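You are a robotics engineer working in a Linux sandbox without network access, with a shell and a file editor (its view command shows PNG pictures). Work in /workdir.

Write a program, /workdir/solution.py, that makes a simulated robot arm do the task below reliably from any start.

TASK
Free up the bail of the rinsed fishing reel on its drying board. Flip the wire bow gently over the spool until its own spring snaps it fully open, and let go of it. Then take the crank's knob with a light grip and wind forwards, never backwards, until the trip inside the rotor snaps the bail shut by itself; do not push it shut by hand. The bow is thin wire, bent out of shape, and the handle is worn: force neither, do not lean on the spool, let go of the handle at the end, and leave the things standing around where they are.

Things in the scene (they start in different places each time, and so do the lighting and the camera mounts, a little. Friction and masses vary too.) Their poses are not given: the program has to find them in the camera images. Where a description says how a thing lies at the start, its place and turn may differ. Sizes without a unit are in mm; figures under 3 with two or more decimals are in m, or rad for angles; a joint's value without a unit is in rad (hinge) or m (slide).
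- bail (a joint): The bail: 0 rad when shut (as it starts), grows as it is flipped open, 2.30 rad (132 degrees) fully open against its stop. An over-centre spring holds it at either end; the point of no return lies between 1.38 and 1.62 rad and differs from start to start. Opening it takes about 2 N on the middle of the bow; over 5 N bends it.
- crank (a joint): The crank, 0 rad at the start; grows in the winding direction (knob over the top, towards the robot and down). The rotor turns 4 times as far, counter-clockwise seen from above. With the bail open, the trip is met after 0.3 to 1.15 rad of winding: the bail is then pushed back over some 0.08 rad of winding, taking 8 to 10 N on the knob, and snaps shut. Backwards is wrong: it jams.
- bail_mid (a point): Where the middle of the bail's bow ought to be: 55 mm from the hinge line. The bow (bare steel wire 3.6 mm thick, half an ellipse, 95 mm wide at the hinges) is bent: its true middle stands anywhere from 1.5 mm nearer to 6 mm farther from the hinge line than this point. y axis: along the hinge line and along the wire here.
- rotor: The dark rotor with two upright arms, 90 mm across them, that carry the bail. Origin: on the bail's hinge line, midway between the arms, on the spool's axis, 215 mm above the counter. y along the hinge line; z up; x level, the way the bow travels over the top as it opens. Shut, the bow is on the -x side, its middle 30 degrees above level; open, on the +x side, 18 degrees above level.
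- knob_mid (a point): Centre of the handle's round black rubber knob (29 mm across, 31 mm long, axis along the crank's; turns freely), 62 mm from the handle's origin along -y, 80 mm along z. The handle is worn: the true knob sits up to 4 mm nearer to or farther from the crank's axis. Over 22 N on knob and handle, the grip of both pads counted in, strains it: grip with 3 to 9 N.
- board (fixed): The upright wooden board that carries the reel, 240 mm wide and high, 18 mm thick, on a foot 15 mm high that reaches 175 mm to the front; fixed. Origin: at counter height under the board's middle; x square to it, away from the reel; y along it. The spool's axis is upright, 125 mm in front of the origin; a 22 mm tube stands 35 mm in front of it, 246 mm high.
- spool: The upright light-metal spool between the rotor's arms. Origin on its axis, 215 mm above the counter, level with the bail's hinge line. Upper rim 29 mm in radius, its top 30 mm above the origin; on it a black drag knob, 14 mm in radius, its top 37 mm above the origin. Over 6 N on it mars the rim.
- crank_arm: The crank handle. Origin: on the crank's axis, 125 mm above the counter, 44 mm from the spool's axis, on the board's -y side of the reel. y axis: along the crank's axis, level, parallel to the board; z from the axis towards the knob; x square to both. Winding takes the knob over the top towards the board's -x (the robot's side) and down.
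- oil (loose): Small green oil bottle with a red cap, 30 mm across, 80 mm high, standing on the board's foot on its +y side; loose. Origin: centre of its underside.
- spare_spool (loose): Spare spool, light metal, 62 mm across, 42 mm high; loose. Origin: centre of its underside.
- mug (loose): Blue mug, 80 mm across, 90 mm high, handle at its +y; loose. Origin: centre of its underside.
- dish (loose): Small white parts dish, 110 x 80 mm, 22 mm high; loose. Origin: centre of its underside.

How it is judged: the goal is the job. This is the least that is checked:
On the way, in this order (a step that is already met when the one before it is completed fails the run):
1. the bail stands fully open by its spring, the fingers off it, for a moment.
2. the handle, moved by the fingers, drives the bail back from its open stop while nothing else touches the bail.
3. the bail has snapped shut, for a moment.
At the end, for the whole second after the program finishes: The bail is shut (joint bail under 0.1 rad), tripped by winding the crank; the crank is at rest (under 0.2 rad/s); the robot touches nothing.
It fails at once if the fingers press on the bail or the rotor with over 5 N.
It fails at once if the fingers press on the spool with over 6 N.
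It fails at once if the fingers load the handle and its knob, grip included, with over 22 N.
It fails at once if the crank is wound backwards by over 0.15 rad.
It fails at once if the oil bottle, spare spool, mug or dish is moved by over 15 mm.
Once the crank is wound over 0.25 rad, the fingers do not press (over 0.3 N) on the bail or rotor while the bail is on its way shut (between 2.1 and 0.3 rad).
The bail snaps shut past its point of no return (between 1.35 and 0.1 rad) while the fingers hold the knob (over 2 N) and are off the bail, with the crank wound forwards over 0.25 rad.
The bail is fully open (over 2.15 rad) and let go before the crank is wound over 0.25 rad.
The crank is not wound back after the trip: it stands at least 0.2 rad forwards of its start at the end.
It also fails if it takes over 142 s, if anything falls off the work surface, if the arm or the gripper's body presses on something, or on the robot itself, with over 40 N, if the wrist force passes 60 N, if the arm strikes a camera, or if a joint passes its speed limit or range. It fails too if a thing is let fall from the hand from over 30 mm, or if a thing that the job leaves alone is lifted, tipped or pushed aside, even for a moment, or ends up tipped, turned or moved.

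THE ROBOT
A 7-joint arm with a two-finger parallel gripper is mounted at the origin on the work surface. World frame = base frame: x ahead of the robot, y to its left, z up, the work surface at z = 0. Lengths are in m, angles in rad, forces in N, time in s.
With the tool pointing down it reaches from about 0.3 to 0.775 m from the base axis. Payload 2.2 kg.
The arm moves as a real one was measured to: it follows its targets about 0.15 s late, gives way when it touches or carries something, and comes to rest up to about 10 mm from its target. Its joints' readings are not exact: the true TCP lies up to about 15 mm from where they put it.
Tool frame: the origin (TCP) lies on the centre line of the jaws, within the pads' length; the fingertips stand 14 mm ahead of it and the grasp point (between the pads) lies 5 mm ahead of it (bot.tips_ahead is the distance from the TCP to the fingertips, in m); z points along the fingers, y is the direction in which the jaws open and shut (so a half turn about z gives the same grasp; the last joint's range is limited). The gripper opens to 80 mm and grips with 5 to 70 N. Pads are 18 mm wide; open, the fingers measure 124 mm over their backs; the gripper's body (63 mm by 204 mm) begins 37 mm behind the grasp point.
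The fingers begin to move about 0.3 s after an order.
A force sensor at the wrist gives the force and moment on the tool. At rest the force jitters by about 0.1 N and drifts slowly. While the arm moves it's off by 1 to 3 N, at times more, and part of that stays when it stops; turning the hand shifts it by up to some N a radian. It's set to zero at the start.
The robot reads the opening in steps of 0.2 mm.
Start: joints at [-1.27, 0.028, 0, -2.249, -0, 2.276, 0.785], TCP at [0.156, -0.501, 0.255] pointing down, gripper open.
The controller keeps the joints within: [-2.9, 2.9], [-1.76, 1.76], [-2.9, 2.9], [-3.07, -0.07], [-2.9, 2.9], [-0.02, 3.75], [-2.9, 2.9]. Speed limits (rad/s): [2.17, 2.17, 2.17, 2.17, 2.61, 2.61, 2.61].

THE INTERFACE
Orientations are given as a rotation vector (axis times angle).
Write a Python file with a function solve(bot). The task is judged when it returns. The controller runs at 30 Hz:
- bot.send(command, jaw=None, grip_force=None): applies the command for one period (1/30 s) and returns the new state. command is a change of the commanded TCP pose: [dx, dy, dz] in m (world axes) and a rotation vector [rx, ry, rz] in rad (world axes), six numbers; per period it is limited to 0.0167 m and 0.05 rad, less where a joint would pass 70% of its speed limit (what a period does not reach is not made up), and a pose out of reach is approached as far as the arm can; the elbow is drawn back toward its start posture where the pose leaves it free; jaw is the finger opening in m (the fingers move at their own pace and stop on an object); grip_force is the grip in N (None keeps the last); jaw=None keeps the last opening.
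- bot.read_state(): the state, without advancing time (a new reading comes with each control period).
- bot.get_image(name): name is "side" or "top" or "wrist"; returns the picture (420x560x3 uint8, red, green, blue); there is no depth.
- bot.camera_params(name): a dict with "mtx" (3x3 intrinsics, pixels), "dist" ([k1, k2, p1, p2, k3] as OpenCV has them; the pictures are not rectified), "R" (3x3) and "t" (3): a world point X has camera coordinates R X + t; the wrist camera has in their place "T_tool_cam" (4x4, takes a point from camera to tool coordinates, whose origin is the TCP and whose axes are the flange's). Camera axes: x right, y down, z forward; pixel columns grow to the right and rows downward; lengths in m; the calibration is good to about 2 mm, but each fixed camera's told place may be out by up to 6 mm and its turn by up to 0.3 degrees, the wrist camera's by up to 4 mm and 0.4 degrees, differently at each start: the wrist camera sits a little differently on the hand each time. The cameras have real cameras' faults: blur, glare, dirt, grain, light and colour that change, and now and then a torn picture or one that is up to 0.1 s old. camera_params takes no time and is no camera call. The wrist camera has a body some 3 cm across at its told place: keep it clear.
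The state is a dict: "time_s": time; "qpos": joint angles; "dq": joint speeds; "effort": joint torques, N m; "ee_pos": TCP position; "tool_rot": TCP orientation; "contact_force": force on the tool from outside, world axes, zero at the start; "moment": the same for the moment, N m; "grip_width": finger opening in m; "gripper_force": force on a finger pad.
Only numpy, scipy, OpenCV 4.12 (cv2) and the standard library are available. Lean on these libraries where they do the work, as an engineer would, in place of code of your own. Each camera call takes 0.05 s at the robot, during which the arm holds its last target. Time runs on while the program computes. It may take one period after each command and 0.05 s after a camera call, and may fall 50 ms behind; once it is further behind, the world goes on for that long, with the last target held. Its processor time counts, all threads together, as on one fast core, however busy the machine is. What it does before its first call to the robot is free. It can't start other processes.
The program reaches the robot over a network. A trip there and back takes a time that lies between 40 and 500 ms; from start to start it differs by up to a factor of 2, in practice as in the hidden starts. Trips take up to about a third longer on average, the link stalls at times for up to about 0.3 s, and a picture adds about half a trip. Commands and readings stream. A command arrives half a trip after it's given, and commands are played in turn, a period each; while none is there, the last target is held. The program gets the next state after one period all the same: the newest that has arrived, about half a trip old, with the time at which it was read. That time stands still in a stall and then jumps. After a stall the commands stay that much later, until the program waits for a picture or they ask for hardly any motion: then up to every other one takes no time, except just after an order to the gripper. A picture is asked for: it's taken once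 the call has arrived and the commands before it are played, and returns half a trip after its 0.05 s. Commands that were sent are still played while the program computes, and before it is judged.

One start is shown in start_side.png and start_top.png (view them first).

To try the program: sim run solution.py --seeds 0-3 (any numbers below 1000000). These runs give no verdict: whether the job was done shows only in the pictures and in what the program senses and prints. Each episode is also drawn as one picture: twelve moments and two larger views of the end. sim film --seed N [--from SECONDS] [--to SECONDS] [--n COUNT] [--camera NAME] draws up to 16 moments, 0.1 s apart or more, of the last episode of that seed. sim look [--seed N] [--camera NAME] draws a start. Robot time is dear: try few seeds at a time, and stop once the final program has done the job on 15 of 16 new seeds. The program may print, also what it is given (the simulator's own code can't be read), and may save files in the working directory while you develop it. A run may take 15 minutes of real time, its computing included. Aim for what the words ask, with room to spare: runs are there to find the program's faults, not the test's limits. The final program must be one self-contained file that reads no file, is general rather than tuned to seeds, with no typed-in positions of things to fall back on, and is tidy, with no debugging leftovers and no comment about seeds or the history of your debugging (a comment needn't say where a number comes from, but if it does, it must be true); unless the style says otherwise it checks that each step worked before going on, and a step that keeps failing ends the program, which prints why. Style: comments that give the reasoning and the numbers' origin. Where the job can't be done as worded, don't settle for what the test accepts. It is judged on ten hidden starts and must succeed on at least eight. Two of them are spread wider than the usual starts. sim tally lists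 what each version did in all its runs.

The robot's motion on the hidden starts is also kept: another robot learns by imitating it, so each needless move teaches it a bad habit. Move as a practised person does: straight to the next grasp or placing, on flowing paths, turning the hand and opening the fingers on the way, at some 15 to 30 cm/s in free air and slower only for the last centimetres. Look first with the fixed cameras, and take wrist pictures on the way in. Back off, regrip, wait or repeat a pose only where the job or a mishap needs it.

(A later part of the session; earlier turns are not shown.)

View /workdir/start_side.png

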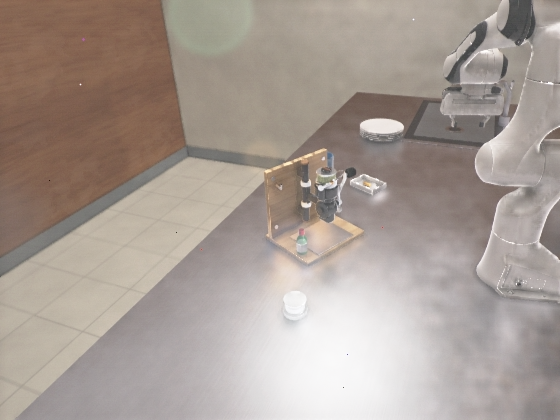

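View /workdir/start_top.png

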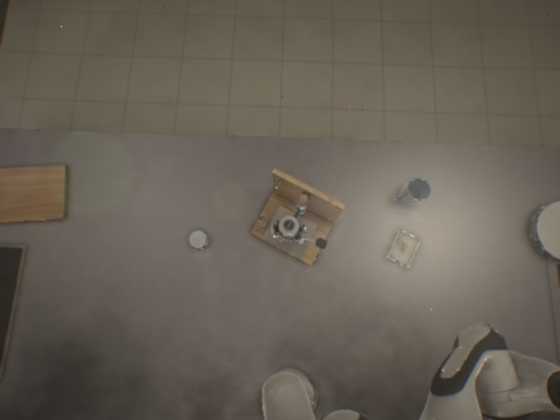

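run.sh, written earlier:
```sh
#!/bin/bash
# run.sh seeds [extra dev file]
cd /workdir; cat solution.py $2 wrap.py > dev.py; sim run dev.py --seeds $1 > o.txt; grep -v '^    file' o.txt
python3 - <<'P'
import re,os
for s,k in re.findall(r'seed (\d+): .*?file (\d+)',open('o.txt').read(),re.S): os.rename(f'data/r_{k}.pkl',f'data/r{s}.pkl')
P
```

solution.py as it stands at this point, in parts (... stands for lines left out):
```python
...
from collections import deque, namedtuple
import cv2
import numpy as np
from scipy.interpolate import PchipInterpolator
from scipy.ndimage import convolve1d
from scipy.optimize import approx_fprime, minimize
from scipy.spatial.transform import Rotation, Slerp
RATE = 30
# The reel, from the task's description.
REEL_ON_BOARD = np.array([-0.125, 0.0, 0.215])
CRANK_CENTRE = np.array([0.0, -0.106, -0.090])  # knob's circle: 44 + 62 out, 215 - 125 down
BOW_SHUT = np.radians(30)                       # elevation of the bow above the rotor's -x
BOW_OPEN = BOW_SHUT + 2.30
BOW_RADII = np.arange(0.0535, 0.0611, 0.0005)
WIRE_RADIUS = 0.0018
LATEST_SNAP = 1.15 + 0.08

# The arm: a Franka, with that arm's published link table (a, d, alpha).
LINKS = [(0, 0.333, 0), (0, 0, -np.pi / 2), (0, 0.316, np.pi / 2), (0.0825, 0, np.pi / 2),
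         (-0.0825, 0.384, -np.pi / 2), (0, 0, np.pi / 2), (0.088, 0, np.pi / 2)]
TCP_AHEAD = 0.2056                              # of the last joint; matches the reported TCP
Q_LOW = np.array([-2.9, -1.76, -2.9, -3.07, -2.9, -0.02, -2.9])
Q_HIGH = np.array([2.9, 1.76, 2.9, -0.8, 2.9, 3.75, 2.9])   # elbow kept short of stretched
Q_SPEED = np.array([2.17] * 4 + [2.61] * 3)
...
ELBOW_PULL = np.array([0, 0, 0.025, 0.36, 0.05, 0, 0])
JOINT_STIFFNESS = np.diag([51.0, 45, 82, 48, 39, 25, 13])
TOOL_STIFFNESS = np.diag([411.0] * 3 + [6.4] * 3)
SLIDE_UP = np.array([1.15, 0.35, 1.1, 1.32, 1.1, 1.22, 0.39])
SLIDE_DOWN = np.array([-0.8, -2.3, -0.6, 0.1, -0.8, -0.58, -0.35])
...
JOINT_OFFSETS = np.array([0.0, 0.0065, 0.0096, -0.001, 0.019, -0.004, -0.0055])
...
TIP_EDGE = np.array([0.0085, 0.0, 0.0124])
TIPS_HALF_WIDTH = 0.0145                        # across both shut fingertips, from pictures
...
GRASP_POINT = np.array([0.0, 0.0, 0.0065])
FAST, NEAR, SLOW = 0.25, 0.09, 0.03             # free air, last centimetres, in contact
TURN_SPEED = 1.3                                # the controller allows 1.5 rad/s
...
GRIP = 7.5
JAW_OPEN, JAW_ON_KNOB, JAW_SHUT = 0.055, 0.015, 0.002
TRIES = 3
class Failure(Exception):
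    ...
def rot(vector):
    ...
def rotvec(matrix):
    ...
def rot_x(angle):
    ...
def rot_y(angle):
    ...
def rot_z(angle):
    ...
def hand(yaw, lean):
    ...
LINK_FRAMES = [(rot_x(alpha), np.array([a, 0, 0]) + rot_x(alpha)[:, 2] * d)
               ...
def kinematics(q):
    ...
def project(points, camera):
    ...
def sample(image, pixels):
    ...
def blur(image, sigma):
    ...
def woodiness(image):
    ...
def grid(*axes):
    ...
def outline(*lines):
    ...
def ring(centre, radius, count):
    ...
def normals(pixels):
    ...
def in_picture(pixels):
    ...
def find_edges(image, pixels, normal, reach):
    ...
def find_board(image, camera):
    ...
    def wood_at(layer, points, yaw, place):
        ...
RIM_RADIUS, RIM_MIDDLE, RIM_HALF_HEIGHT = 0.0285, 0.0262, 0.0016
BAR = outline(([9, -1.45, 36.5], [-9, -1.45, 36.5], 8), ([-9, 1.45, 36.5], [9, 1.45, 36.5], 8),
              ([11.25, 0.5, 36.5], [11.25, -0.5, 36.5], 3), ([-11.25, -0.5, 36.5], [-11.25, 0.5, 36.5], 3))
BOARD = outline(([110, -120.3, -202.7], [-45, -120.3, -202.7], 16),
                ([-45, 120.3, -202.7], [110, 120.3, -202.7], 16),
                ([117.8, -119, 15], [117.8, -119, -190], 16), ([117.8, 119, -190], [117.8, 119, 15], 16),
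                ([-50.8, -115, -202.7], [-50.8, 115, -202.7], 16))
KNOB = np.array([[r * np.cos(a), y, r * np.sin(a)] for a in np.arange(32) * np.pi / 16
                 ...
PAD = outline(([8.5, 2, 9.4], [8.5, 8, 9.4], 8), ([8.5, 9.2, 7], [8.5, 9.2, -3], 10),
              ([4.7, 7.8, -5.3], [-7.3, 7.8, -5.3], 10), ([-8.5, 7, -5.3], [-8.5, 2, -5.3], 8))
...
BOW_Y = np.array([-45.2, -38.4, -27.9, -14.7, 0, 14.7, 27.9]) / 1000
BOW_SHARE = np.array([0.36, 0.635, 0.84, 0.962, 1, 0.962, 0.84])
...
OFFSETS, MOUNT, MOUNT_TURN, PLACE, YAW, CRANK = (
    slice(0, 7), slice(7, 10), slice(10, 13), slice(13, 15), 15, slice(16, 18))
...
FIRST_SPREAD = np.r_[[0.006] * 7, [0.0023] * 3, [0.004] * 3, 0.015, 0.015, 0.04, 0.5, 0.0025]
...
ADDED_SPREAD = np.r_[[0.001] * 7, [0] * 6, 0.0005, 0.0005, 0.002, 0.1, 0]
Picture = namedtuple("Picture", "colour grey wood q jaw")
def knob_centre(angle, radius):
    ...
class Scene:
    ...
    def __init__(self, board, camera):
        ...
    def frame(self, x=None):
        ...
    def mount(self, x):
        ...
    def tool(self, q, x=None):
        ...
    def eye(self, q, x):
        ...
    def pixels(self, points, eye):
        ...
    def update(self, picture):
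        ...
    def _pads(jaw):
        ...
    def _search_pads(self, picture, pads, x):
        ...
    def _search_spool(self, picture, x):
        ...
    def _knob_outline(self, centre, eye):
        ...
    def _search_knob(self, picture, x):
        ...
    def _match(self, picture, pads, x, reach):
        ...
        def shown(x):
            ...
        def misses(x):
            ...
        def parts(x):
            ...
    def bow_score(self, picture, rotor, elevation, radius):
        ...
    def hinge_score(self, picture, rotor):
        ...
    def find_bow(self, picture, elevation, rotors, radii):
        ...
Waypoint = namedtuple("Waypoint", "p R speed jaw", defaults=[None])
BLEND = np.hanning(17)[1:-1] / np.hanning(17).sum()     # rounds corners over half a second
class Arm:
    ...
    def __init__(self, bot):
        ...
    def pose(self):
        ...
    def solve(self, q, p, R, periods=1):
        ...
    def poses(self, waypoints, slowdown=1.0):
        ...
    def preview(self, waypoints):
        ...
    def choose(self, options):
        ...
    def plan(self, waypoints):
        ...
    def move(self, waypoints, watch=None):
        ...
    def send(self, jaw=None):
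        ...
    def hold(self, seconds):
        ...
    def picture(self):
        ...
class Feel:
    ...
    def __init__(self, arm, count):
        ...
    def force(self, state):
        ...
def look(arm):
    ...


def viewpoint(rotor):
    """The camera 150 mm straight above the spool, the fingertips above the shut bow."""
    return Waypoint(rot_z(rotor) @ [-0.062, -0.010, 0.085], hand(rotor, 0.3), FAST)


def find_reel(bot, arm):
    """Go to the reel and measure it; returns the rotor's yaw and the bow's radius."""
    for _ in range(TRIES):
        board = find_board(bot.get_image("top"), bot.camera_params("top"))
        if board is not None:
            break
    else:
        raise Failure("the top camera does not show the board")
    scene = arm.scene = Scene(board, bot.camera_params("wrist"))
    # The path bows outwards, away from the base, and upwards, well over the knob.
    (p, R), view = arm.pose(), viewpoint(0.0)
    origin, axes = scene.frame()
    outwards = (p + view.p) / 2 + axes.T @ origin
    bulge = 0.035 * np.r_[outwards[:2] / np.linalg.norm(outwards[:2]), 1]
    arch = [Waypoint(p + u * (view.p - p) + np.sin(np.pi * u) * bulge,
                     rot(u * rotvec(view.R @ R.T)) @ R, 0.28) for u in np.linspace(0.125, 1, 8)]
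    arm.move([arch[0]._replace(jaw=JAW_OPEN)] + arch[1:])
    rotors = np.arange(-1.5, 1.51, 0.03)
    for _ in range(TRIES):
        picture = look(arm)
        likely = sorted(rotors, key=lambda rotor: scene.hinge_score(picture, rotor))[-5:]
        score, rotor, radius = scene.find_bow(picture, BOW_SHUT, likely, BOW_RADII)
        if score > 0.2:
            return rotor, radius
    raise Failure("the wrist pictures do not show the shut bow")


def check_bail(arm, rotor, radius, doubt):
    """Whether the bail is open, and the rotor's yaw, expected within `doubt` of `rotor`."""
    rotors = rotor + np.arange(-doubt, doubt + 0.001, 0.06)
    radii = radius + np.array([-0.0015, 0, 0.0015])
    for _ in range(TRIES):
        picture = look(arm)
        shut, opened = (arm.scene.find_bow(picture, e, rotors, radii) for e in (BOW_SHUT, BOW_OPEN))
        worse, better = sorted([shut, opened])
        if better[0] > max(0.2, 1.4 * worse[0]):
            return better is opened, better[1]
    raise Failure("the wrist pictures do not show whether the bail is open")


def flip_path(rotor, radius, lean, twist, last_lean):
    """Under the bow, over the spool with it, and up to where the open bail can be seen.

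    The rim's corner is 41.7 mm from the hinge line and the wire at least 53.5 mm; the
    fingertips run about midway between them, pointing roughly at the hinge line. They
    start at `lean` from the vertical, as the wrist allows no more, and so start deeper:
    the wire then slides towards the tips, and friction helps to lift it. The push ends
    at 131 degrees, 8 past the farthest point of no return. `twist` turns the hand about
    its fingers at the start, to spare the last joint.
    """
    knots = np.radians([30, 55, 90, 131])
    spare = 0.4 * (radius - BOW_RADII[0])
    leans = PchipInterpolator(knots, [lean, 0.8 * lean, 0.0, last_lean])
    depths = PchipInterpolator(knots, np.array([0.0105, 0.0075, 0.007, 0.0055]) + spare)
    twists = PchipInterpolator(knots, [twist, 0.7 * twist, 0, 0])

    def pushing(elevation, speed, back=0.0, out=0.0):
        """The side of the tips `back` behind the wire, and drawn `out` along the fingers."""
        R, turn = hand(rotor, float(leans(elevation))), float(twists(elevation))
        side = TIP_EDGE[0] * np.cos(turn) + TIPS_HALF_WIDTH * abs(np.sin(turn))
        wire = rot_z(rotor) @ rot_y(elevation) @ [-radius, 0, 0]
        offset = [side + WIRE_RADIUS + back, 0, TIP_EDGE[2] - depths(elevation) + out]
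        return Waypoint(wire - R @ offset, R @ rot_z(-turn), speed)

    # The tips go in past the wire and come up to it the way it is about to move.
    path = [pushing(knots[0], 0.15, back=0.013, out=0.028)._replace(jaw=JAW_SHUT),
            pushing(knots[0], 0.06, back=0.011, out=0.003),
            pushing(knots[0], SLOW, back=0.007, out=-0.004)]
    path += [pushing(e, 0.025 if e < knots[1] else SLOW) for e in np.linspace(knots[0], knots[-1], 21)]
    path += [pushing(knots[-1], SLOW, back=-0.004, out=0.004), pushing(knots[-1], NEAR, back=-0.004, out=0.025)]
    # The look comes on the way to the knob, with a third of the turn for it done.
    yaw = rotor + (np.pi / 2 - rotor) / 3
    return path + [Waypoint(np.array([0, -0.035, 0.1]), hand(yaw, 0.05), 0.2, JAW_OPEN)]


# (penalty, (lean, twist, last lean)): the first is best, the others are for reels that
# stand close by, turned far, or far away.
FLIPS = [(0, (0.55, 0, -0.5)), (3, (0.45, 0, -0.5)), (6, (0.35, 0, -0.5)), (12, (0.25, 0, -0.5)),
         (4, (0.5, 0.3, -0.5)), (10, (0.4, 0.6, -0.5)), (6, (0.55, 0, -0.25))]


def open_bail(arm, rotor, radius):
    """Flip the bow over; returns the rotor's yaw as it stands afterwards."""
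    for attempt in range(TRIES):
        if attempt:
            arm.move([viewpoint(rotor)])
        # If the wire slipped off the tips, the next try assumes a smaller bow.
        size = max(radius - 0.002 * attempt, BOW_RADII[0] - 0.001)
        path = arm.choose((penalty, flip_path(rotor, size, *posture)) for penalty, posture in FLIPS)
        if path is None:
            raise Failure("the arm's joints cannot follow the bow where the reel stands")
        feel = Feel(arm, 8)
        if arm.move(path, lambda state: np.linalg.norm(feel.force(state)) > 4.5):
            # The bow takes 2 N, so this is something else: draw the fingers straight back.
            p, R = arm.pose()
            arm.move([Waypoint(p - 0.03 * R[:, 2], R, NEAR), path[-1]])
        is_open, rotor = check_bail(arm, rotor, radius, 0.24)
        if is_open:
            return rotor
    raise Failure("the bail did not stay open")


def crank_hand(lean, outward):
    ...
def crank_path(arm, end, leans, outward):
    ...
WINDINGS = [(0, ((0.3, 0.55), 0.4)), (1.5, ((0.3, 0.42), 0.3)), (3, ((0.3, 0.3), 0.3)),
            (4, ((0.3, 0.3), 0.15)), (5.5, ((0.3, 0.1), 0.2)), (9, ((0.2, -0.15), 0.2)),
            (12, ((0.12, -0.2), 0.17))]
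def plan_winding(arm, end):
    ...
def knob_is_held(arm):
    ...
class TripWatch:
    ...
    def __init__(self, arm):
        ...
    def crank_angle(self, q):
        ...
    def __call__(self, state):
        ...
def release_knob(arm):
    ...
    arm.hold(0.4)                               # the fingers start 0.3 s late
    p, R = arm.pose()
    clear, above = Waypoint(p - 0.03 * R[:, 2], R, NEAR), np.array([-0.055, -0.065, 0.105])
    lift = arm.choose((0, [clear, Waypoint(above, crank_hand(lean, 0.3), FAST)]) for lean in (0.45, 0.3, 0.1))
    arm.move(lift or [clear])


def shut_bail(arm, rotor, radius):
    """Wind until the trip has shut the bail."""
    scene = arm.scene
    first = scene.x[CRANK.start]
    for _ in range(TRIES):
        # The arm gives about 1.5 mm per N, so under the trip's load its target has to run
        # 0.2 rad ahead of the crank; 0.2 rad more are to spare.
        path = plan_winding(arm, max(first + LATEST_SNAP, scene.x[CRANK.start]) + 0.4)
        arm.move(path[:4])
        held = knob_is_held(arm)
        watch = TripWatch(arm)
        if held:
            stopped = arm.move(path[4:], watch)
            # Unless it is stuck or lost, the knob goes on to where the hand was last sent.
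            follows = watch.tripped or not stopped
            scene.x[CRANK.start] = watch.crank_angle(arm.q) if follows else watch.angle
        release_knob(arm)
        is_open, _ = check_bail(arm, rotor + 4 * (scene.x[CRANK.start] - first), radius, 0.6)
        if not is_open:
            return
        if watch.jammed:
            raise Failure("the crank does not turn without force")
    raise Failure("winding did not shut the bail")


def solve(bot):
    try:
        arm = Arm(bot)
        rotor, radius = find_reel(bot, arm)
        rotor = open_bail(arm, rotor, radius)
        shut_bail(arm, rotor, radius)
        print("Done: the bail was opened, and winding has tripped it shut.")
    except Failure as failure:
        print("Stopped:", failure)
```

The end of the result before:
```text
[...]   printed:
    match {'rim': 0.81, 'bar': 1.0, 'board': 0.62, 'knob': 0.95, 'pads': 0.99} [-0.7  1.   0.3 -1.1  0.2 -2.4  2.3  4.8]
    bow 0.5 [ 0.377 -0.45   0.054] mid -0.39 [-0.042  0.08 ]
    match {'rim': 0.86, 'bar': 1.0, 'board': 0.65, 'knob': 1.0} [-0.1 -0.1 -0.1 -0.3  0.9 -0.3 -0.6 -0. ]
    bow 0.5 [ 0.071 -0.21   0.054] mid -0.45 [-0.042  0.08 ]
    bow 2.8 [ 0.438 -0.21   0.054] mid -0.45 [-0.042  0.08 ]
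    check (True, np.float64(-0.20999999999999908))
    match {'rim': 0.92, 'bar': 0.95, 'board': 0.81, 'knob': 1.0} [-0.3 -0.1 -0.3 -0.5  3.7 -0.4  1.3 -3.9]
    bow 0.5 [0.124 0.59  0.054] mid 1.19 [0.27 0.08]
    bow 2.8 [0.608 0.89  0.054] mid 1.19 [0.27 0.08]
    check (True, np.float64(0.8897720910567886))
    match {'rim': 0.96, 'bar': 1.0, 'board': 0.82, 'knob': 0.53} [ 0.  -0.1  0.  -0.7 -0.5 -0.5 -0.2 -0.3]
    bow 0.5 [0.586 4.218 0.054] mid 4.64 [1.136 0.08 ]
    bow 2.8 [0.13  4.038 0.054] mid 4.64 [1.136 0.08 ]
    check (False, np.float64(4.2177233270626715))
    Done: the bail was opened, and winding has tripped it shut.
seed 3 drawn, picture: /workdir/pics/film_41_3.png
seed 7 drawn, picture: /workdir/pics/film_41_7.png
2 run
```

```bash
cd /workdir; python3 - <<'E'
exec(open('ed.py').read())
rep("LATEST_SNAP = 1.15 + 0.08","LATEST_SNAP = 1.15 + 0.08                       # of winding: the trip is met, then pushed\nGEARING = 4")
rep('''def find_reel(bot, arm):
    """Go to the reel and measure it; returns the rotor's yaw and the bow's radius."""''','''class Bail(namedtuple("Bail", "radius rotor crank")):
    """The bow's radius, and the rotor's yaw as it was measured at one crank angle."""

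    def yaw(self, scene):
        return self.rotor + GEARING * (scene.x[CRANK.start] - self.crank)


def find_reel(bot, arm):
    """Go to the reel and measure it; returns the bail."""''')
rep("            return rotor, radius\n","            return Bail(radius, rotor, scene.x[CRANK.start])\n")
rep("        likely = sorted(","        # The bow is nearly round, so it is the hinges that tell the rotor's yaw.\n        likely = sorted(")
between("def check_bail(","def flip_path",'''def is_open(arm, bail):
    """Whether a wrist picture shows the wire in its open place or in its shut one."""
    radii = bail.radius + np.array([-0.0015, 0, 0.0015])
    for _ in range(TRIES):
        picture = look(arm)
        rotors = bail.yaw(arm.scene) + np.linspace(-0.4, 0.4, 11)
        shut, opened = (arm.scene.find_bow(picture, e, rotors, radii)[0] for e in (BOW_SHUT, BOW_OPEN))
        if max(shut, opened) > max(0.2, 1.4 * min(shut, opened)):
            return opened > shut
    raise Failure("the wrist pictures do not show whether the bail is open")


''')
rep('''def open_bail(arm, rotor, radius):
    """Flip the bow over; returns the rotor's yaw as it stands afterwards."""
    for attempt in range(TRIES):
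''','''def open_bail(arm, bail):
    """Flip the bow over until its spring holds it open."""
    for attempt in range(TRIES):
        rotor = bail.yaw(arm.scene)
''')
rep("max(radius - 0.002 * attempt","max(bail.radius - 0.002 * attempt")
rep('''        is_open, rotor = check_bail(arm, rotor, radius, 0.24)
        if is_open:
            return rotor
''','''        if is_open(arm, bail):
            return
''')
rep("def shut_bail(arm, rotor, radius):","def shut_bail(arm, bail):")
rep("    first = scene.x[CRANK.start]\n","");rep("max(first + LATEST_SNAP","max(bail.crank + LATEST_SNAP")
rep('''        is_open, _ = check_bail(arm, rotor + 4 * (scene.x[CRANK.start] - first), radius, 0.6)
        if not is_open:
''','''        if not is_open(arm, bail):
''')
rep('''        rotor, radius = find_reel(bot, arm)
        rotor = open_bail(arm, rotor, radius)
        shut_bail(arm, rotor, radius)''','''        bail = find_reel(bot, arm)
        open_bail(arm, bail)
        shut_bail(arm, bail)''')
save()
E
cat > fault.py <<'E'

_n=[0]
_fp=flip_path;_cb=is_open
def flip_path(rotor,radius,*a): return _fp(rotor,radius+(.017 if _n[0]==0 else 0),*a)
def is_open(*a):
    _n[0]+=1;r=_cb(*a);print('check',r);return r
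E
./run.sh 7 fault.py; cat solution.py
```

```text
seed 7: ran (33.38 s, 0.76 s of it while the program computed)
  peaks (forces smoothed over 0.04 s; joint_speed as a share of its limit): {'wrist_N': 10.71, 'joint_speed': 0.5}
  printed:
    match {'rim': 0.81, 'bar': 1.0, 'board': 0.62, 'knob': 0.95, 'pads': 0.99} [-0.7  1.   0.3 -1.1  0.2 -2.4  2.3  4.8]
    bow 0.5 [ 0.377 -0.45   0.054] mid -0.39 [-0.042  0.08 ]
    match {'rim': 0.82, 'bar': 1.0, 'board': 0.62, 'knob': 0.97} [-0.1 -0.1 -0.1 -0.3  0.9 -0.3 -0.6 -0. ]
    bow 0.5 [ 0.528 -0.448  0.054] mid -0.45 [-0.042  0.08 ]
    bow 2.8 [ 0.098 -0.848  0.055] mid -0.45 [-0.042  0.08 ]
    check False
    match {'rim': 0.88, 'bar': 1.0, 'board': 0.65, 'knob': 0.97} [-0.  -0.  -0.  -0.2  0.1 -0.2  0.3  0. ]
    bow 0.5 [ 0.077 -0.052  0.055] mid -0.45 [-0.043  0.08 ]
    bow 2.8 [ 0.459 -0.372  0.054] mid -0.45 [-0.043  0.08 ]
    check True
    match {'rim': 0.97, 'bar': 1.0, 'board': 0.81, 'knob': 0.6} [-0.2 -0.2 -0.2 -1.3  2.9 -1.1  0.9 -5. ]
    bow 0.5 [0.516 4.162 0.052] mid 4.24 [1.131 0.08 ]
    bow 2.8 [0.136 3.842 0.054] mid 4.24 [1.131 0.08 ]
    check False
    Done: the bail was opened, and winding has tripped it shut.
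seed 7 drawn, picture: /workdir/pics/film_42_7.png
1 run
"""Flip a fishing reel's bail open, then wind the crank until the trip snaps it shut.

1. The top camera finds the board; one wrist picture from above the reel then fixes
   spool, bow and knob, and the camera's own place on the hand.
2. The shut fingertips slip under the bow and carry it over the spool with their side.
   The wire is never gripped: the lightest grip, 5 N, is already its limit.
3. A wrist picture on the way to the knob checks that the bail stands open.
4. The knob is gripped and wound forwards until the trip is felt to give way.
5. The hand lets go and lifts; a last wrist picture checks that the bail is shut.

Units are m, rad, N and s. The "reel frame" has its origin where the spool's axis meets
the hinge line, and the board's axes (x towards the board, z up).
"""
from collections import deque, namedtuple

import cv2
import numpy as np
from scipy.interpolate import PchipInterpolator
from scipy.ndimage import convolve1d
from scipy.optimize import approx_fprime, minimize
from scipy.spatial.transform import Rotation, Slerp

RATE = 30

# The reel, from the task's description.
REEL_ON_BOARD = np.array([-0.125, 0.0, 0.215])
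CRANK_CENTRE = np.array([0.0, -0.106, -0.090])  # knob's circle: 44 + 62 out, 215 - 125 down
BOW_SHUT = np.radians(30)                       # elevation of the bow above the rotor's -x
BOW_OPEN = BOW_SHUT + 2.30
BOW_RADII = np.arange(0.0535, 0.0611, 0.0005)
WIRE_RADIUS = 0.0018
LATEST_SNAP = 1.15 + 0.08                       # of winding: the trip is met, then pushed
GEARING = 4

# The arm: a Franka, with that arm's published link table (a, d, alpha).
LINKS = [(0, 0.333, 0), (0, 0, -np.pi / 2), (0, 0.316, np.pi / 2), (0.0825, 0, np.pi / 2),
         (-0.0825, 0.384, -np.pi / 2), (0, 0, np.pi / 2), (0.088, 0, np.pi / 2)]
TCP_AHEAD = 0.2056                              # of the last joint; matches the reported TCP
Q_LOW = np.array([-2.9, -1.76, -2.9, -3.07, -2.9, -0.02, -2.9])
Q_HIGH = np.array([2.9, 1.76, 2.9, -0.8, 2.9, 3.75, 2.9])   # elbow kept short of stretched
Q_SPEED = np.array([2.17] * 4 + [2.61] * 3)
# Fitted to logged free motion: the controller's pull on the elbow (per period), its
# joint and tool stiffness, and the torque at which each joint slides up and down.
ELBOW_PULL = np.array([0, 0, 0.025, 0.36, 0.05, 0, 0])
JOINT_STIFFNESS = np.diag([51.0, 45, 82, 48, 39, 25, 13])
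TOOL_STIFFNESS = np.diag([411.0] * 3 + [6.4] * 3)
SLIDE_UP = np.array([1.15, 0.35, 1.1, 1.32, 1.1, 1.22, 0.39])
SLIDE_DOWN = np.array([-0.8, -2.3, -0.6, 0.1, -0.8, -0.58, -0.35])
# True joint angles less their readings, fitted to wrist pictures from many poses.
# Only a first guess: each picture refines it.
JOINT_OFFSETS = np.array([0.0, 0.0065, 0.0096, -0.001, 0.019, -0.004, -0.0055])

# The hand, in the tool frame.
# The fingertips' edge on the camera's side. Slow touches on spool and board came about
# 1.2 mm later than the described 13.6 mm and the pictures together predict.
TIP_EDGE = np.array([0.0085, 0.0, 0.0124])
TIPS_HALF_WIDTH = 0.0145                        # across both shut fingertips, from pictures
# Where the knob's centre goes: 1.5 mm beyond the described grasp point, because under
# the trip's load the knob slips towards the palm, if at all.
GRASP_POINT = np.array([0.0, 0.0, 0.0065])

FAST, NEAR, SLOW = 0.25, 0.09, 0.03             # free air, last centimetres, in contact
TURN_SPEED = 1.3                                # the controller allows 1.5 rad/s
# The pads' friction on the knob measured 0.8 to 0.9. With 7.5 N they carry the trip's 10 N,
# and they slip before grip and friction together reach the handle's 22 N.
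GRIP = 7.5
JAW_OPEN, JAW_ON_KNOB, JAW_SHUT = 0.055, 0.015, 0.002
TRIES = 3


class Failure(Exception):
    """A step could not be done; the message says why."""


# ---------------------------------------------------------------- geometry

def rot(vector):
    return cv2.Rodrigues(np.asarray(vector, float))[0]


def rotvec(matrix):
    return Rotation.from_matrix(matrix).as_rotvec()


def rot_x(angle):
    return rot([angle, 0, 0])


def rot_y(angle):
    return rot([0, angle, 0])


def rot_z(angle):
    return rot([0, 0, angle])


def hand(yaw, lean):
    """Fingers down with the camera towards `yaw`, the wrist leant back by `lean`."""
    return rot_z(yaw) @ rot_y(-lean) @ rot_x(np.pi)


LINK_FRAMES = [(rot_x(alpha), np.array([a, 0, 0]) + rot_x(alpha)[:, 2] * d)
               for a, d, alpha in LINKS]


def kinematics(q):
    """TCP position, orientation and Jacobian."""
    p, R, axes, origins = np.zeros(3), np.eye(3), [], []
    for (twist, step), angle in zip(LINK_FRAMES, q):
        p = p + R @ step
        R = R @ twist @ rot_z(angle)
        axes.append(R[:, 2])
        origins.append(p)
    p = p + TCP_AHEAD * R[:, 2]
    return p, R @ rot_z(-np.pi / 4), np.hstack([np.cross(axes, p - origins), axes]).T


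# ---------------------------------------------------------------- pictures

def project(points, camera):
    """Pixels of points in camera coordinates (any array shape, unlike cv2's own)."""
    x, y = points[..., 0] / points[..., 2], points[..., 1] / points[..., 2]
    k1, k2, p1, p2, k3 = camera["dist"]
    r2 = x * x + y * y
    radial = 1 + r2 * (k1 + r2 * (k2 + r2 * k3))
    u = x * radial + 2 * p1 * x * y + p2 * (r2 + 2 * x * x)
    v = y * radial + 2 * p2 * x * y + p1 * (r2 + 2 * y * y)
    return np.stack([u, v], -1) * np.diag(camera["mtx"])[:2] + camera["mtx"][:2, 2]


def sample(image, pixels):
    grid = pixels.reshape(-1, pixels.shape[-2], 2).astype(np.float32)
    values = cv2.remap(image, grid, None, cv2.INTER_LINEAR, borderMode=cv2.BORDER_REPLICATE)
    return values.reshape(pixels.shape[:-1] + image.shape[2:])


def blur(image, sigma):
    return cv2.GaussianBlur(image.astype(np.float32), (0, 0), sigma)


def woodiness(image):
    """Red over blue, less the picture's own cast: about 0.1 on wood and 0 on the counter."""
    colour = blur(image, 1.0)
    warmth = (colour[..., 0] - colour[..., 2]) / (colour.sum(2) + 30)
    return warmth - np.median(warmth[140:330])


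def grid(*axes):
    return np.stack(np.meshgrid(*axes), -1).reshape(-1, len(axes))


# An outline is an array (2, n, 3): n points on an edge, and the same a small step along it.
# It runs so that its normals in the picture point away from the thing.

def outline(*lines):
    """Outline of straight pieces, each (start, end, number of points), in mm."""
    return np.concatenate([[np.linspace(a, b, n), np.linspace(a, b, n) + 0.01 * np.subtract(b, a)]
                           for a, b, n in lines], 1) / 1000


def ring(centre, radius, count):
    angle = -np.linspace(0, 2 * np.pi, count, endpoint=False) - np.array([[0], [0.01]])
    return centre + radius * np.stack([np.cos(angle), np.sin(angle), 0 * angle], -1)


def normals(pixels):
    along = pixels[1] - pixels[0]
    along /= np.linalg.norm(along, axis=-1, keepdims=True)
    return np.stack([along[..., 1], -along[..., 0]], -1)


def in_picture(pixels):
    return ((pixels > 4) & (pixels < [555, 415])).all(-1)


def find_edges(image, pixels, normal, reach):
    """The best edge within `reach` pixels along each normal, and a weight from 0 to 1.

    In a one-channel image the edge must rise along the normal; in colour any edge counts.
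    """
    steps = np.arange(-reach - 1, reach + 1.01, 0.5)
    profile = sample(image, pixels[:, None] + steps[:, None] * normal[:, None])
    slope, steps = profile[:, 2:] - profile[:, :-2], steps[1:-1]
    if slope.ndim == 3:
        slope = np.linalg.norm(slope, axis=2)
    best = (slope * np.exp(-0.5 * (steps / reach) ** 2))[:, 1:-1].argmax(1) + 1
    before, peak, after = (slope[np.arange(len(best)), best + i] for i in (-1, 0, 1))
    vertex = np.clip(0.5 * (before - after) / np.minimum(before - 2 * peak + after, -1e-6), -1, 1)
    peak = np.maximum(peak, 0) * in_picture(pixels)
    return pixels + (steps[best] + 0.5 * vertex)[:, None] * normal, peak / (peak + 3)


# ---------------------------------------------------------------- the board, from above

def find_board(image, camera):
    """The reel's x and y and the board's yaw from the top picture, or None."""
    wood = np.clip(woodiness(image), -0.02, 0.13)

    def wood_at(layer, points, yaw, place):
        world = (points @ rot_z(yaw).T) + place
        return sample(layer, project(world @ camera["R"].T + camera["t"], camera))

    # Whole workspace first: wood on the upright and on the foot's sides (a grey mat covers
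    # its middle), none just around them or on the spool. Points are in the board's frame.
    on = np.vstack([grid([0], np.linspace(-0.11, 0.11, 8), [0.24]),
                    grid(np.linspace(-0.16, -0.03, 4), [-0.105, 0.105], [0.015]),
                    grid([-0.009], [-0.1, -0.05, 0.05, 0.1], [0.08, 0.16])])
    off = np.vstack([grid([0.035], np.linspace(-0.11, 0.11, 5), [0.24]),
                     grid(np.linspace(-0.16, -0.05, 3), [-0.15, 0.15], [0.015]),
                     grid([-0.2], np.linspace(-0.11, 0.11, 5), [0.015]),
                     grid([0], [-0.145, 0.145], [0.24]),
                     grid([-0.125], [-0.015, 0, 0.015], [0.245])])
    places = grid(np.arange(0.4, 0.88, 0.02), np.arange(-0.42, 0.43, 0.02), [0])[:, None]
    yaws = np.arange(-1.43, 1.44, 0.13)
    soft = blur(wood, 2)
    scores = np.array([wood_at(soft, on, yaw, places).mean(1)
                       - wood_at(soft, off, yaw, places).mean(1) for yaw in yaws])
    if scores.max() < 0.04:                     # the board scores 0.07 to 0.11
        return None
    i, j = np.unravel_index(scores.argmax(), scores.shape)
    pose = np.r_[places[j, 0, :2], yaws[i]]

    # Then the pose that puts the sharpest step from wood to counter along its outline.
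    across = np.linspace(-0.11, 0.11, 14)
    edges = [(grid([0.009], across, [0.24]), [1, 0, 0]), (grid([-0.175], across, [0.008]), [-1, 0, 0])]
    for side in (-1, 1):
        edges.append((grid(np.linspace(-0.165, -0.04, 9), [0.12 * side], [0.008]), [0, side, 0]))
        edges.append((grid([0], [0.12 * side], np.linspace(0.12, 0.24, 6)), [0, side, 0]))
    for step in (0.012, 0.005):
        pairs = np.concatenate([[p - step * np.array(n), p + step * np.array(n)] for p, n in edges], 1)
        soft = blur(wood, 200 * step)
        simplex = pose + np.vstack([np.zeros(3), np.diag([step, step, 6 * step])])
        pose = minimize(lambda p: np.diff(wood_at(soft, pairs, p[2], [p[0], p[1], 0]), axis=0).mean(),
                        pose, method="Nelder-Mead",
                        options=dict(initial_simplex=simplex, xatol=3e-4, fatol=1e-4)).x
    return np.r_[pose[:2] + (rot_z(pose[2]) @ REEL_ON_BOARD)[:2], pose[2]]


# ---------------------------------------------------------------- the reel, from the wrist

# What the edges look like was measured in wrist pictures from many poses (mm, reel frame).
# They lie a little inside the described sizes, because the parts' edges are rounded.
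RIM_RADIUS, RIM_MIDDLE, RIM_HALF_HEIGHT = 0.0285, 0.0262, 0.0016
BAR = outline(([9, -1.45, 36.5], [-9, -1.45, 36.5], 8), ([-9, 1.45, 36.5], [9, 1.45, 36.5], 8),
              ([11.25, 0.5, 36.5], [11.25, -0.5, 36.5], 3), ([-11.25, -0.5, 36.5], [-11.25, 0.5, 36.5], 3))
BOARD = outline(([110, -120.3, -202.7], [-45, -120.3, -202.7], 16),
                ([-45, 120.3, -202.7], [110, 120.3, -202.7], 16),
                ([117.8, -119, 15], [117.8, -119, -190], 16), ([117.8, 119, -190], [117.8, 119, 15], 16),
                ([-50.8, -115, -202.7], [-50.8, 115, -202.7], 16))
KNOB = np.array([[r * np.cos(a), y, r * np.sin(a)] for a in np.arange(32) * np.pi / 16
                 for y, r in ((14.4, 9.9), (9.4, 14.05), (-10.9, 14.05), (-14.4, 11))]) / 1000
# One black pad, in the tool frame with y from its gripping face.
PAD = outline(([8.5, 2, 9.4], [8.5, 8, 9.4], 8), ([8.5, 9.2, 7], [8.5, 9.2, -3], 10),
              ([4.7, 7.8, -5.3], [-7.3, 7.8, -5.3], 10), ([-8.5, 7, -5.3], [-8.5, 2, -5.3], 8))
# The bow's corners: place along the hinge line, and share of the middle's radius. The
# line roller takes the place of the wire beyond +30 mm.
BOW_Y = np.array([-45.2, -38.4, -27.9, -14.7, 0, 14.7, 27.9]) / 1000
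BOW_SHARE = np.array([0.36, 0.635, 0.84, 0.962, 1, 0.962, 0.84])

# The estimate's entries. CRANK is the knob's angle from the top, forwards, and its radius.
OFFSETS, MOUNT, MOUNT_TURN, PLACE, YAW, CRANK = (
    slice(0, 7), slice(7, 10), slice(10, 13), slice(13, 15), 15, slice(16, 18))
# Spreads at first: mount and knob from their stated ranges, the place as the top camera's.
FIRST_SPREAD = np.r_[[0.006] * 7, [0.0023] * 3, [0.004] * 3, 0.015, 0.015, 0.04, 0.5, 0.0025]
# Added before each picture, so that the newest counts most and the crank may have turned.
ADDED_SPREAD = np.r_[[0.001] * 7, [0] * 6, 0.0005, 0.0005, 0.002, 0.1, 0]

Picture = namedtuple("Picture", "colour grey wood q jaw")


def knob_centre(angle, radius):
    return CRANK_CENTRE + radius * np.stack([-np.sin(angle), 0 * angle, np.cos(angle)], -1)


class Scene:
    """One estimate of reel, crank, camera mount and joint offsets, refined by each picture."""

    def __init__(self, board, camera):
        self.camera = camera
        self.x = np.r_[JOINT_OFFSETS, np.zeros(6), board, 0.0, 0.080]
        self.cov = np.diag(FIRST_SPREAD ** 2)
        self.first = True

    def frame(self, x=None):
        """Origin and axes of the reel frame in the world."""
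        x = self.x if x is None else x
        return np.r_[x[PLACE], REEL_ON_BOARD[2]], rot_z(x[YAW])

    def mount(self, x):
        told = self.camera["T_tool_cam"]
        return told[:3, 3] + x[MOUNT], rot(x[MOUNT_TURN]) @ told[:3, :3]

    def tool(self, q, x=None):
        """The true tool pose in the reel frame at joint readings q."""
        x = self.x if x is None else x
        p, R, _ = kinematics(q + x[OFFSETS])
< truncated lines 317-550 >
...   positions, matrices, starts = self.poses(waypoints, slowdown)
            path = [self.q]
            for p, R in zip(positions, matrices):
                path.append(self.solve(path[-1], p, R))
            haste = np.max(np.abs(np.diff(path, axis=0)) * RATE / Q_SPEED, axis=1) / 0.55
            if haste.max() <= 1:
                break
            legs = np.maximum(np.searchsorted(starts + len(BLEND) // 2, np.arange(len(haste))) - 1, 0)
            for leg in np.unique(legs[haste > 1]):
                slowdown[leg] *= min(1.1 * haste[legs == leg].max(), 2)
        return np.array(path[1:]), starts

    def move(self, waypoints, watch=None):
        """Follow the waypoints. Stops early, and returns True, when `watch(state)` does."""
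        path, starts = self.plan(waypoints)
        orders = {int(start): w.jaw for start, w in zip(starts, waypoints) if w.jaw is not None}
        for i, q in enumerate(path):
            # A joint's lead (see send) changes sides over 0.2 s as the joint reverses.
            coming = path[min(i + 3, len(path) - 1)] - path[min(i + 2, len(path) - 1)]
            self.sliding = np.clip(self.sliding + np.clip(coming / 0.002, -0.33, 0.33), -1, 1)
            self.q = q
            self.send(orders.get(i))
            if watch and watch(self.state):
                return True
        return False

    def send(self, jaw=None):
        """One period's command towards self.q.

        Friction leaves a joint up to 0.04 rad behind its target and the fingertips 5 mm,
        all the room there is under the bow; and the link is too slow for feedback. So the
        target leads by nine tenths of what the joints need to slide.
        """
        J = kinematics(self.q)[2]
        torque = (SLIDE_UP + SLIDE_DOWN) / 2 + 0.9 * self.sliding * (SLIDE_UP - SLIDE_DOWN) / 2
        p, R, _ = kinematics(self.q + np.linalg.solve(JOINT_STIFFNESS + J.T @ TOOL_STIFFNESS @ J, torque))
        step, turn = p - self.target[0], rotvec(R @ self.target[1].T)
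        # Keep inside the limits per period here, where what is left over is made up next time.
        step *= 0.016 / max(np.linalg.norm(step), 0.016)
        turn *= 0.048 / max(np.linalg.norm(turn), 0.048)
        self.target = self.target[0] + step, rot(turn) @ self.target[1]
        self.state = self.bot.send(np.r_[step, turn], jaw=jaw, grip_force=None if jaw is None else GRIP)

    def hold(self, seconds):
        for _ in range(round(seconds * RATE)):
            self.send()

    def picture(self):
        self.hold(0.33)                         # the arm is 0.15 s late, a picture up to 0.1 s
        image = self.bot.get_image("wrist")
        self.state = self.bot.read_state()
        colour = blur(image, 0.8)
        return Picture(colour, colour.mean(2), woodiness(image),
                       np.array(self.state["qpos"]), self.state["grip_width"])


class Feel:
    """The wrist force in the reel frame since rest, averaged: moving, it is 1 to 3 N off."""

    def __init__(self, arm, count):
        self.axes = arm.scene.frame()[1]
        self.rest = np.array(arm.state["contact_force"])
        self.readings = deque(np.zeros((count, 3)), maxlen=count)
        self.time = None

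    def force(self, state):
        if state["time_s"] != self.time:        # a stalled link repeats its last reading
            self.time = state["time_s"]
            self.readings.append(state["contact_force"] - self.rest)
        return self.axes.T @ np.mean(self.readings, axis=0)


# ---------------------------------------------------------------- the job

def look(arm):
    """A wrist picture that fits the scene; a torn one is taken again."""
    for _ in range(TRIES):
        picture = arm.picture()
        if arm.scene.update(picture):
            return picture
    raise Failure("the wrist pictures do not match the reel")


def viewpoint(rotor):
    """The camera 150 mm straight above the spool, the fingertips above the shut bow."""
    return Waypoint(rot_z(rotor) @ [-0.062, -0.010, 0.085], hand(rotor, 0.3), FAST)


class Bail(namedtuple("Bail", "radius rotor crank")):
    """The bow's radius, and the rotor's yaw as it was measured at one crank angle."""

    def yaw(self, scene):
        return self.rotor + GEARING * (scene.x[CRANK.start] - self.crank)


def find_reel(bot, arm):
    """Go to the reel and measure it; returns the bail."""
    for _ in range(TRIES):
        board = find_board(bot.get_image("top"), bot.camera_params("top"))
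        if board is not None:
            break
    else:
        raise Failure("the top camera does not show the board")
    scene = arm.scene = Scene(board, bot.camera_params("wrist"))
    # The path bows outwards, away from the base, and upwards, well over the knob.
    (p, R), view = arm.pose(), viewpoint(0.0)
    origin, axes = scene.frame()
    outwards = (p + view.p) / 2 + axes.T @ origin
    bulge = 0.035 * np.r_[outwards[:2] / np.linalg.norm(outwards[:2]), 1]
    arch = [Waypoint(p + u * (view.p - p) + np.sin(np.pi * u) * bulge,
                     rot(u * rotvec(view.R @ R.T)) @ R, 0.28) for u in np.linspace(0.125, 1, 8)]
    arm.move([arch[0]._replace(jaw=JAW_OPEN)] + arch[1:])
    rotors = np.arange(-1.5, 1.51, 0.03)
    for _ in range(TRIES):
        picture = look(arm)
        # The bow is nearly round, so it is the hinges that tell the rotor's yaw.
        likely = sorted(rotors, key=lambda rotor: scene.hinge_score(picture, rotor))[-5:]
        score, rotor, radius = scene.find_bow(picture, BOW_SHUT, likely, BOW_RADII)
        if score > 0.2:
            return Bail(radius, rotor, scene.x[CRANK.start])
    raise Failure("the wrist pictures do not show the shut bow")


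def is_open(arm, bail):
    """Whether a wrist picture shows the wire in its open place or in its shut one."""
    radii = bail.radius + np.array([-0.0015, 0, 0.0015])
    for _ in range(TRIES):
        picture = look(arm)
        rotors = bail.yaw(arm.scene) + np.linspace(-0.4, 0.4, 11)
        shut, opened = (arm.scene.find_bow(picture, e, rotors, radii)[0] for e in (BOW_SHUT, BOW_OPEN))
        if max(shut, opened) > max(0.2, 1.4 * min(shut, opened)):
            return opened > shut
    raise Failure("the wrist pictures do not show whether the bail is open")


def flip_path(rotor, radius, lean, twist, last_lean):
    """Under the bow, over the spool with it, and up to where the open bail can be seen.

    The rim's corner is 41.7 mm from the hinge line and the wire at least 53.5 mm; the
    fingertips run about midway between them, pointing roughly at the hinge line. They
    start at `lean` from the vertical, as the wrist allows no more, and so start deeper:
    the wire then slides towards the tips, and friction helps to lift it. The push ends
    at 131 degrees, 8 past the farthest point of no return. `twist` turns the hand about
    its fingers at the start, to spare the last joint.
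    """
    knots = np.radians([30, 55, 90, 131])
    spare = 0.4 * (radius - BOW_RADII[0])
    leans = PchipInterpolator(knots, [lean, 0.8 * lean, 0.0, last_lean])
    depths = PchipInterpolator(knots, np.array([0.0105, 0.0075, 0.007, 0.0055]) + spare)
    twists = PchipInterpolator(knots, [twist, 0.7 * twist, 0, 0])

    def pushing(elevation, speed, back=0.0, out=0.0):
        """The side of the tips `back` behind the wire, and drawn `out` along the fingers."""
        R, turn = hand(rotor, float(leans(elevation))), float(twists(elevation))
        side = TIP_EDGE[0] * np.cos(turn) + TIPS_HALF_WIDTH * abs(np.sin(turn))
        wire = rot_z(rotor) @ rot_y(elevation) @ [-radius, 0, 0]
        offset = [side + WIRE_RADIUS + back, 0, TIP_EDGE[2] - depths(elevation) + out]
        return Waypoint(wire - R @ offset, R @ rot_z(-turn), speed)

    # The tips go in past the wire and come up to it the way it is about to move.
    path = [pushing(knots[0], 0.15, back=0.013, out=0.028)._replace(jaw=JAW_SHUT),
            pushing(knots[0], 0.06, back=0.011, out=0.003),
            pushing(knots[0], SLOW, back=0.007, out=-0.004)]
    path += [pushing(e, 0.025 if e < knots[1] else SLOW) for e in np.linspace(knots[0], knots[-1], 21)]
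    path += [pushing(knots[-1], SLOW, back=-0.004, out=0.004), pushing(knots[-1], NEAR, back=-0.004, out=0.025)]
    # The look comes on the way to the knob, with a third of the turn for it done.
    yaw = rotor + (np.pi / 2 - rotor) / 3
    return path + [Waypoint(np.array([0, -0.035, 0.1]), hand(yaw, 0.05), 0.2, JAW_OPEN)]


# (penalty, (lean, twist, last lean)): the first is best, the others are for reels that
# stand close by, turned far, or far away.
FLIPS = [(0, (0.55, 0, -0.5)), (3, (0.45, 0, -0.5)), (6, (0.35, 0, -0.5)), (12, (0.25, 0, -0.5)),
         (4, (0.5, 0.3, -0.5)), (10, (0.4, 0.6, -0.5)), (6, (0.55, 0, -0.25))]


def open_bail(arm, bail):
    """Flip the bow over until its spring holds it open."""
    for attempt in range(TRIES):
        rotor = bail.yaw(arm.scene)
        if attempt:
            arm.move([viewpoint(rotor)])
        # If the wire slipped off the tips, the next try assumes a smaller bow.
        size = max(bail.radius - 0.002 * attempt, BOW_RADII[0] - 0.001)
        path = arm.choose((penalty, flip_path(rotor, size, *posture)) for penalty, posture in FLIPS)
        if path is None:
            raise Failure("the arm's joints cannot follow the bow where the reel stands")
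        feel = Feel(arm, 8)
        if arm.move(path, lambda state: np.linalg.norm(feel.force(state)) > 4.5):
            # The bow takes 2 N, so this is something else: draw the fingers straight back.
            p, R = arm.pose()
            arm.move([Waypoint(p - 0.03 * R[:, 2], R, NEAR), path[-1]])
        if is_open(arm, bail):
            return
    raise Failure("the bail did not stay open")


def crank_hand(lean, outward):
    """Jaws across the knob, the wrist leant back towards the robot and away from the reel.

    The camera is on the reel's side; the other way round, the last joint would run out of
    range on boards turned clockwise.
    """
    return rot_y(-lean) @ rot_x(outward) @ hand(np.pi / 2, 0)


def crank_path(arm, end, leans, outward):
    """The way on to the knob, and the winding to crank angle `end`.

    `leans` are for the top of the knob's circle and for lower down. At the top the lean
    lifts the hand's body clear of the board; lower down, the more of it, the more a pad
    rather than friction drives the knob. Leaning `outward` keeps the camera clear of the
    bow's swing; it stays the same throughout, so the pads do not twist on the knob.
    """
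    start, radius = arm.scene.x[CRANK]
    winding = []
    for angle in np.linspace(start, end, 17):
        R = crank_hand(np.interp(angle, [0.5, 1.5], leans), outward)
        winding.append(Waypoint(knob_centre(angle, radius) - R @ GRASP_POINT, R, SLOW))
    (p, R), (here, turned) = winding[0][:2], arm.pose()
    over = p - 0.06 * R[:, 2]
    over[2] = (over[2] + here[2]) / 2
    nearly = rot(0.2 * rotvec(turned @ R.T)) @ R
    # The jaws are ordered shut just before the hand arrives, as they start 0.3 s late.
    reach = [Waypoint(over, nearly, FAST), Waypoint(p - 0.03 * R[:, 2], R, 0.18),
             Waypoint(p, R, 0.06), Waypoint(p, R, SLOW, JAW_ON_KNOB)]
    return reach + winding[1:]


# (penalty, (leans, outward)): the more upright ones are for reels close to the base.
WINDINGS = [(0, ((0.3, 0.55), 0.4)), (1.5, ((0.3, 0.42), 0.3)), (3, ((0.3, 0.3), 0.3)),
            (4, ((0.3, 0.3), 0.15)), (5.5, ((0.3, 0.1), 0.2)), (9, ((0.2, -0.15), 0.2)),
            (12, ((0.12, -0.2), 0.17))]


def plan_winding(arm, end):
    """The path to crank angle `end`, or as far as the arm can on a reel close to its base."""
    for last in np.arange(end, arm.scene.x[CRANK.start] + 0.3, -0.15):
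        path = arm.choose((penalty, crank_path(arm, last, *posture)) for penalty, posture in WINDINGS)
        if path is not None:
            return path
    raise Failure("the arm's joints cannot follow the knob where the reel stands")


def knob_is_held(arm):
    """Wait for the jaws to shut; True if they rest on the 29 mm knob."""
    for _ in range(2 * RATE):
        arm.send()
        if arm.state["gripper_force"] > 0.7 * GRIP and 0.025 < arm.state["grip_width"] < 0.033:
            return True
    return False


class TripWatch:
    """Follows the winding. The crank drags with 2 N; the trip takes 8 to 10 and gives way."""

    def __init__(self, arm):
        self.scene, self.feel = arm.scene, Feel(arm, 4)
        self.angle = arm.scene.x[CRANK.start]   # the last at which the knob was in the jaws
        self.peak, self.tripped, self.jammed = 0.0, False, False

    def crank_angle(self, q):
        p, R = self.scene.tool(q)
        x, _, z = p + R @ GRASP_POINT - CRANK_CENTRE
        return np.arctan2(-x, z)

    def __call__(self, state):
        if state["grip_width"] < 0.025:
            return True
        self.angle, force = self.crank_angle(state["qpos"]), self.feel.force(state)
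        against = force @ [np.cos(self.angle), 0, np.sin(self.angle)]
        self.peak = max(self.peak, against)
        self.tripped = self.peak > 6 and against < 0.4 * self.peak
        self.jammed = np.linalg.norm(force) > 17
        return self.tripped or self.jammed


def release_knob(arm):
    """Open the jaws, and lift to where the camera looks down on the reel."""
    arm.send(JAW_OPEN)
    arm.hold(0.4)                               # the fingers start 0.3 s late
    p, R = arm.pose()
    clear, above = Waypoint(p - 0.03 * R[:, 2], R, NEAR), np.array([-0.055, -0.065, 0.105])
    lift = arm.choose((0, [clear, Waypoint(above, crank_hand(lean, 0.3), FAST)]) for lean in (0.45, 0.3, 0.1))
    arm.move(lift or [clear])


def shut_bail(arm, bail):
    """Wind until the trip has shut the bail."""
    scene = arm.scene
    for _ in range(TRIES):
        # The arm gives about 1.5 mm per N, so under the trip's load its target has to run
        # 0.2 rad ahead of the crank; 0.2 rad more are to spare.
        path = plan_winding(arm, max(bail.crank + LATEST_SNAP, scene.x[CRANK.start]) + 0.4)
        arm.move(path[:4])
        held = knob_is_held(arm)
        watch = TripWatch(arm)
        if held:
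            stopped = arm.move(path[4:], watch)
            # Unless it is stuck or lost, the knob goes on to where the hand was last sent.
            follows = watch.tripped or not stopped
            scene.x[CRANK.start] = watch.crank_angle(arm.q) if follows else watch.angle
        release_knob(arm)
        if not is_open(arm, bail):
            return
        if watch.jammed:
            raise Failure("the crank does not turn without force")
    raise Failure("winding did not shut the bail")


def solve(bot):
    try:
        arm = Arm(bot)
        bail = find_reel(bot, arm)
        open_bail(arm, bail)
        shut_bail(arm, bail)
        print("Done: the bail was opened, and winding has tripped it shut.")
    except Failure as failure:
        print("Stopped:", failure)
```

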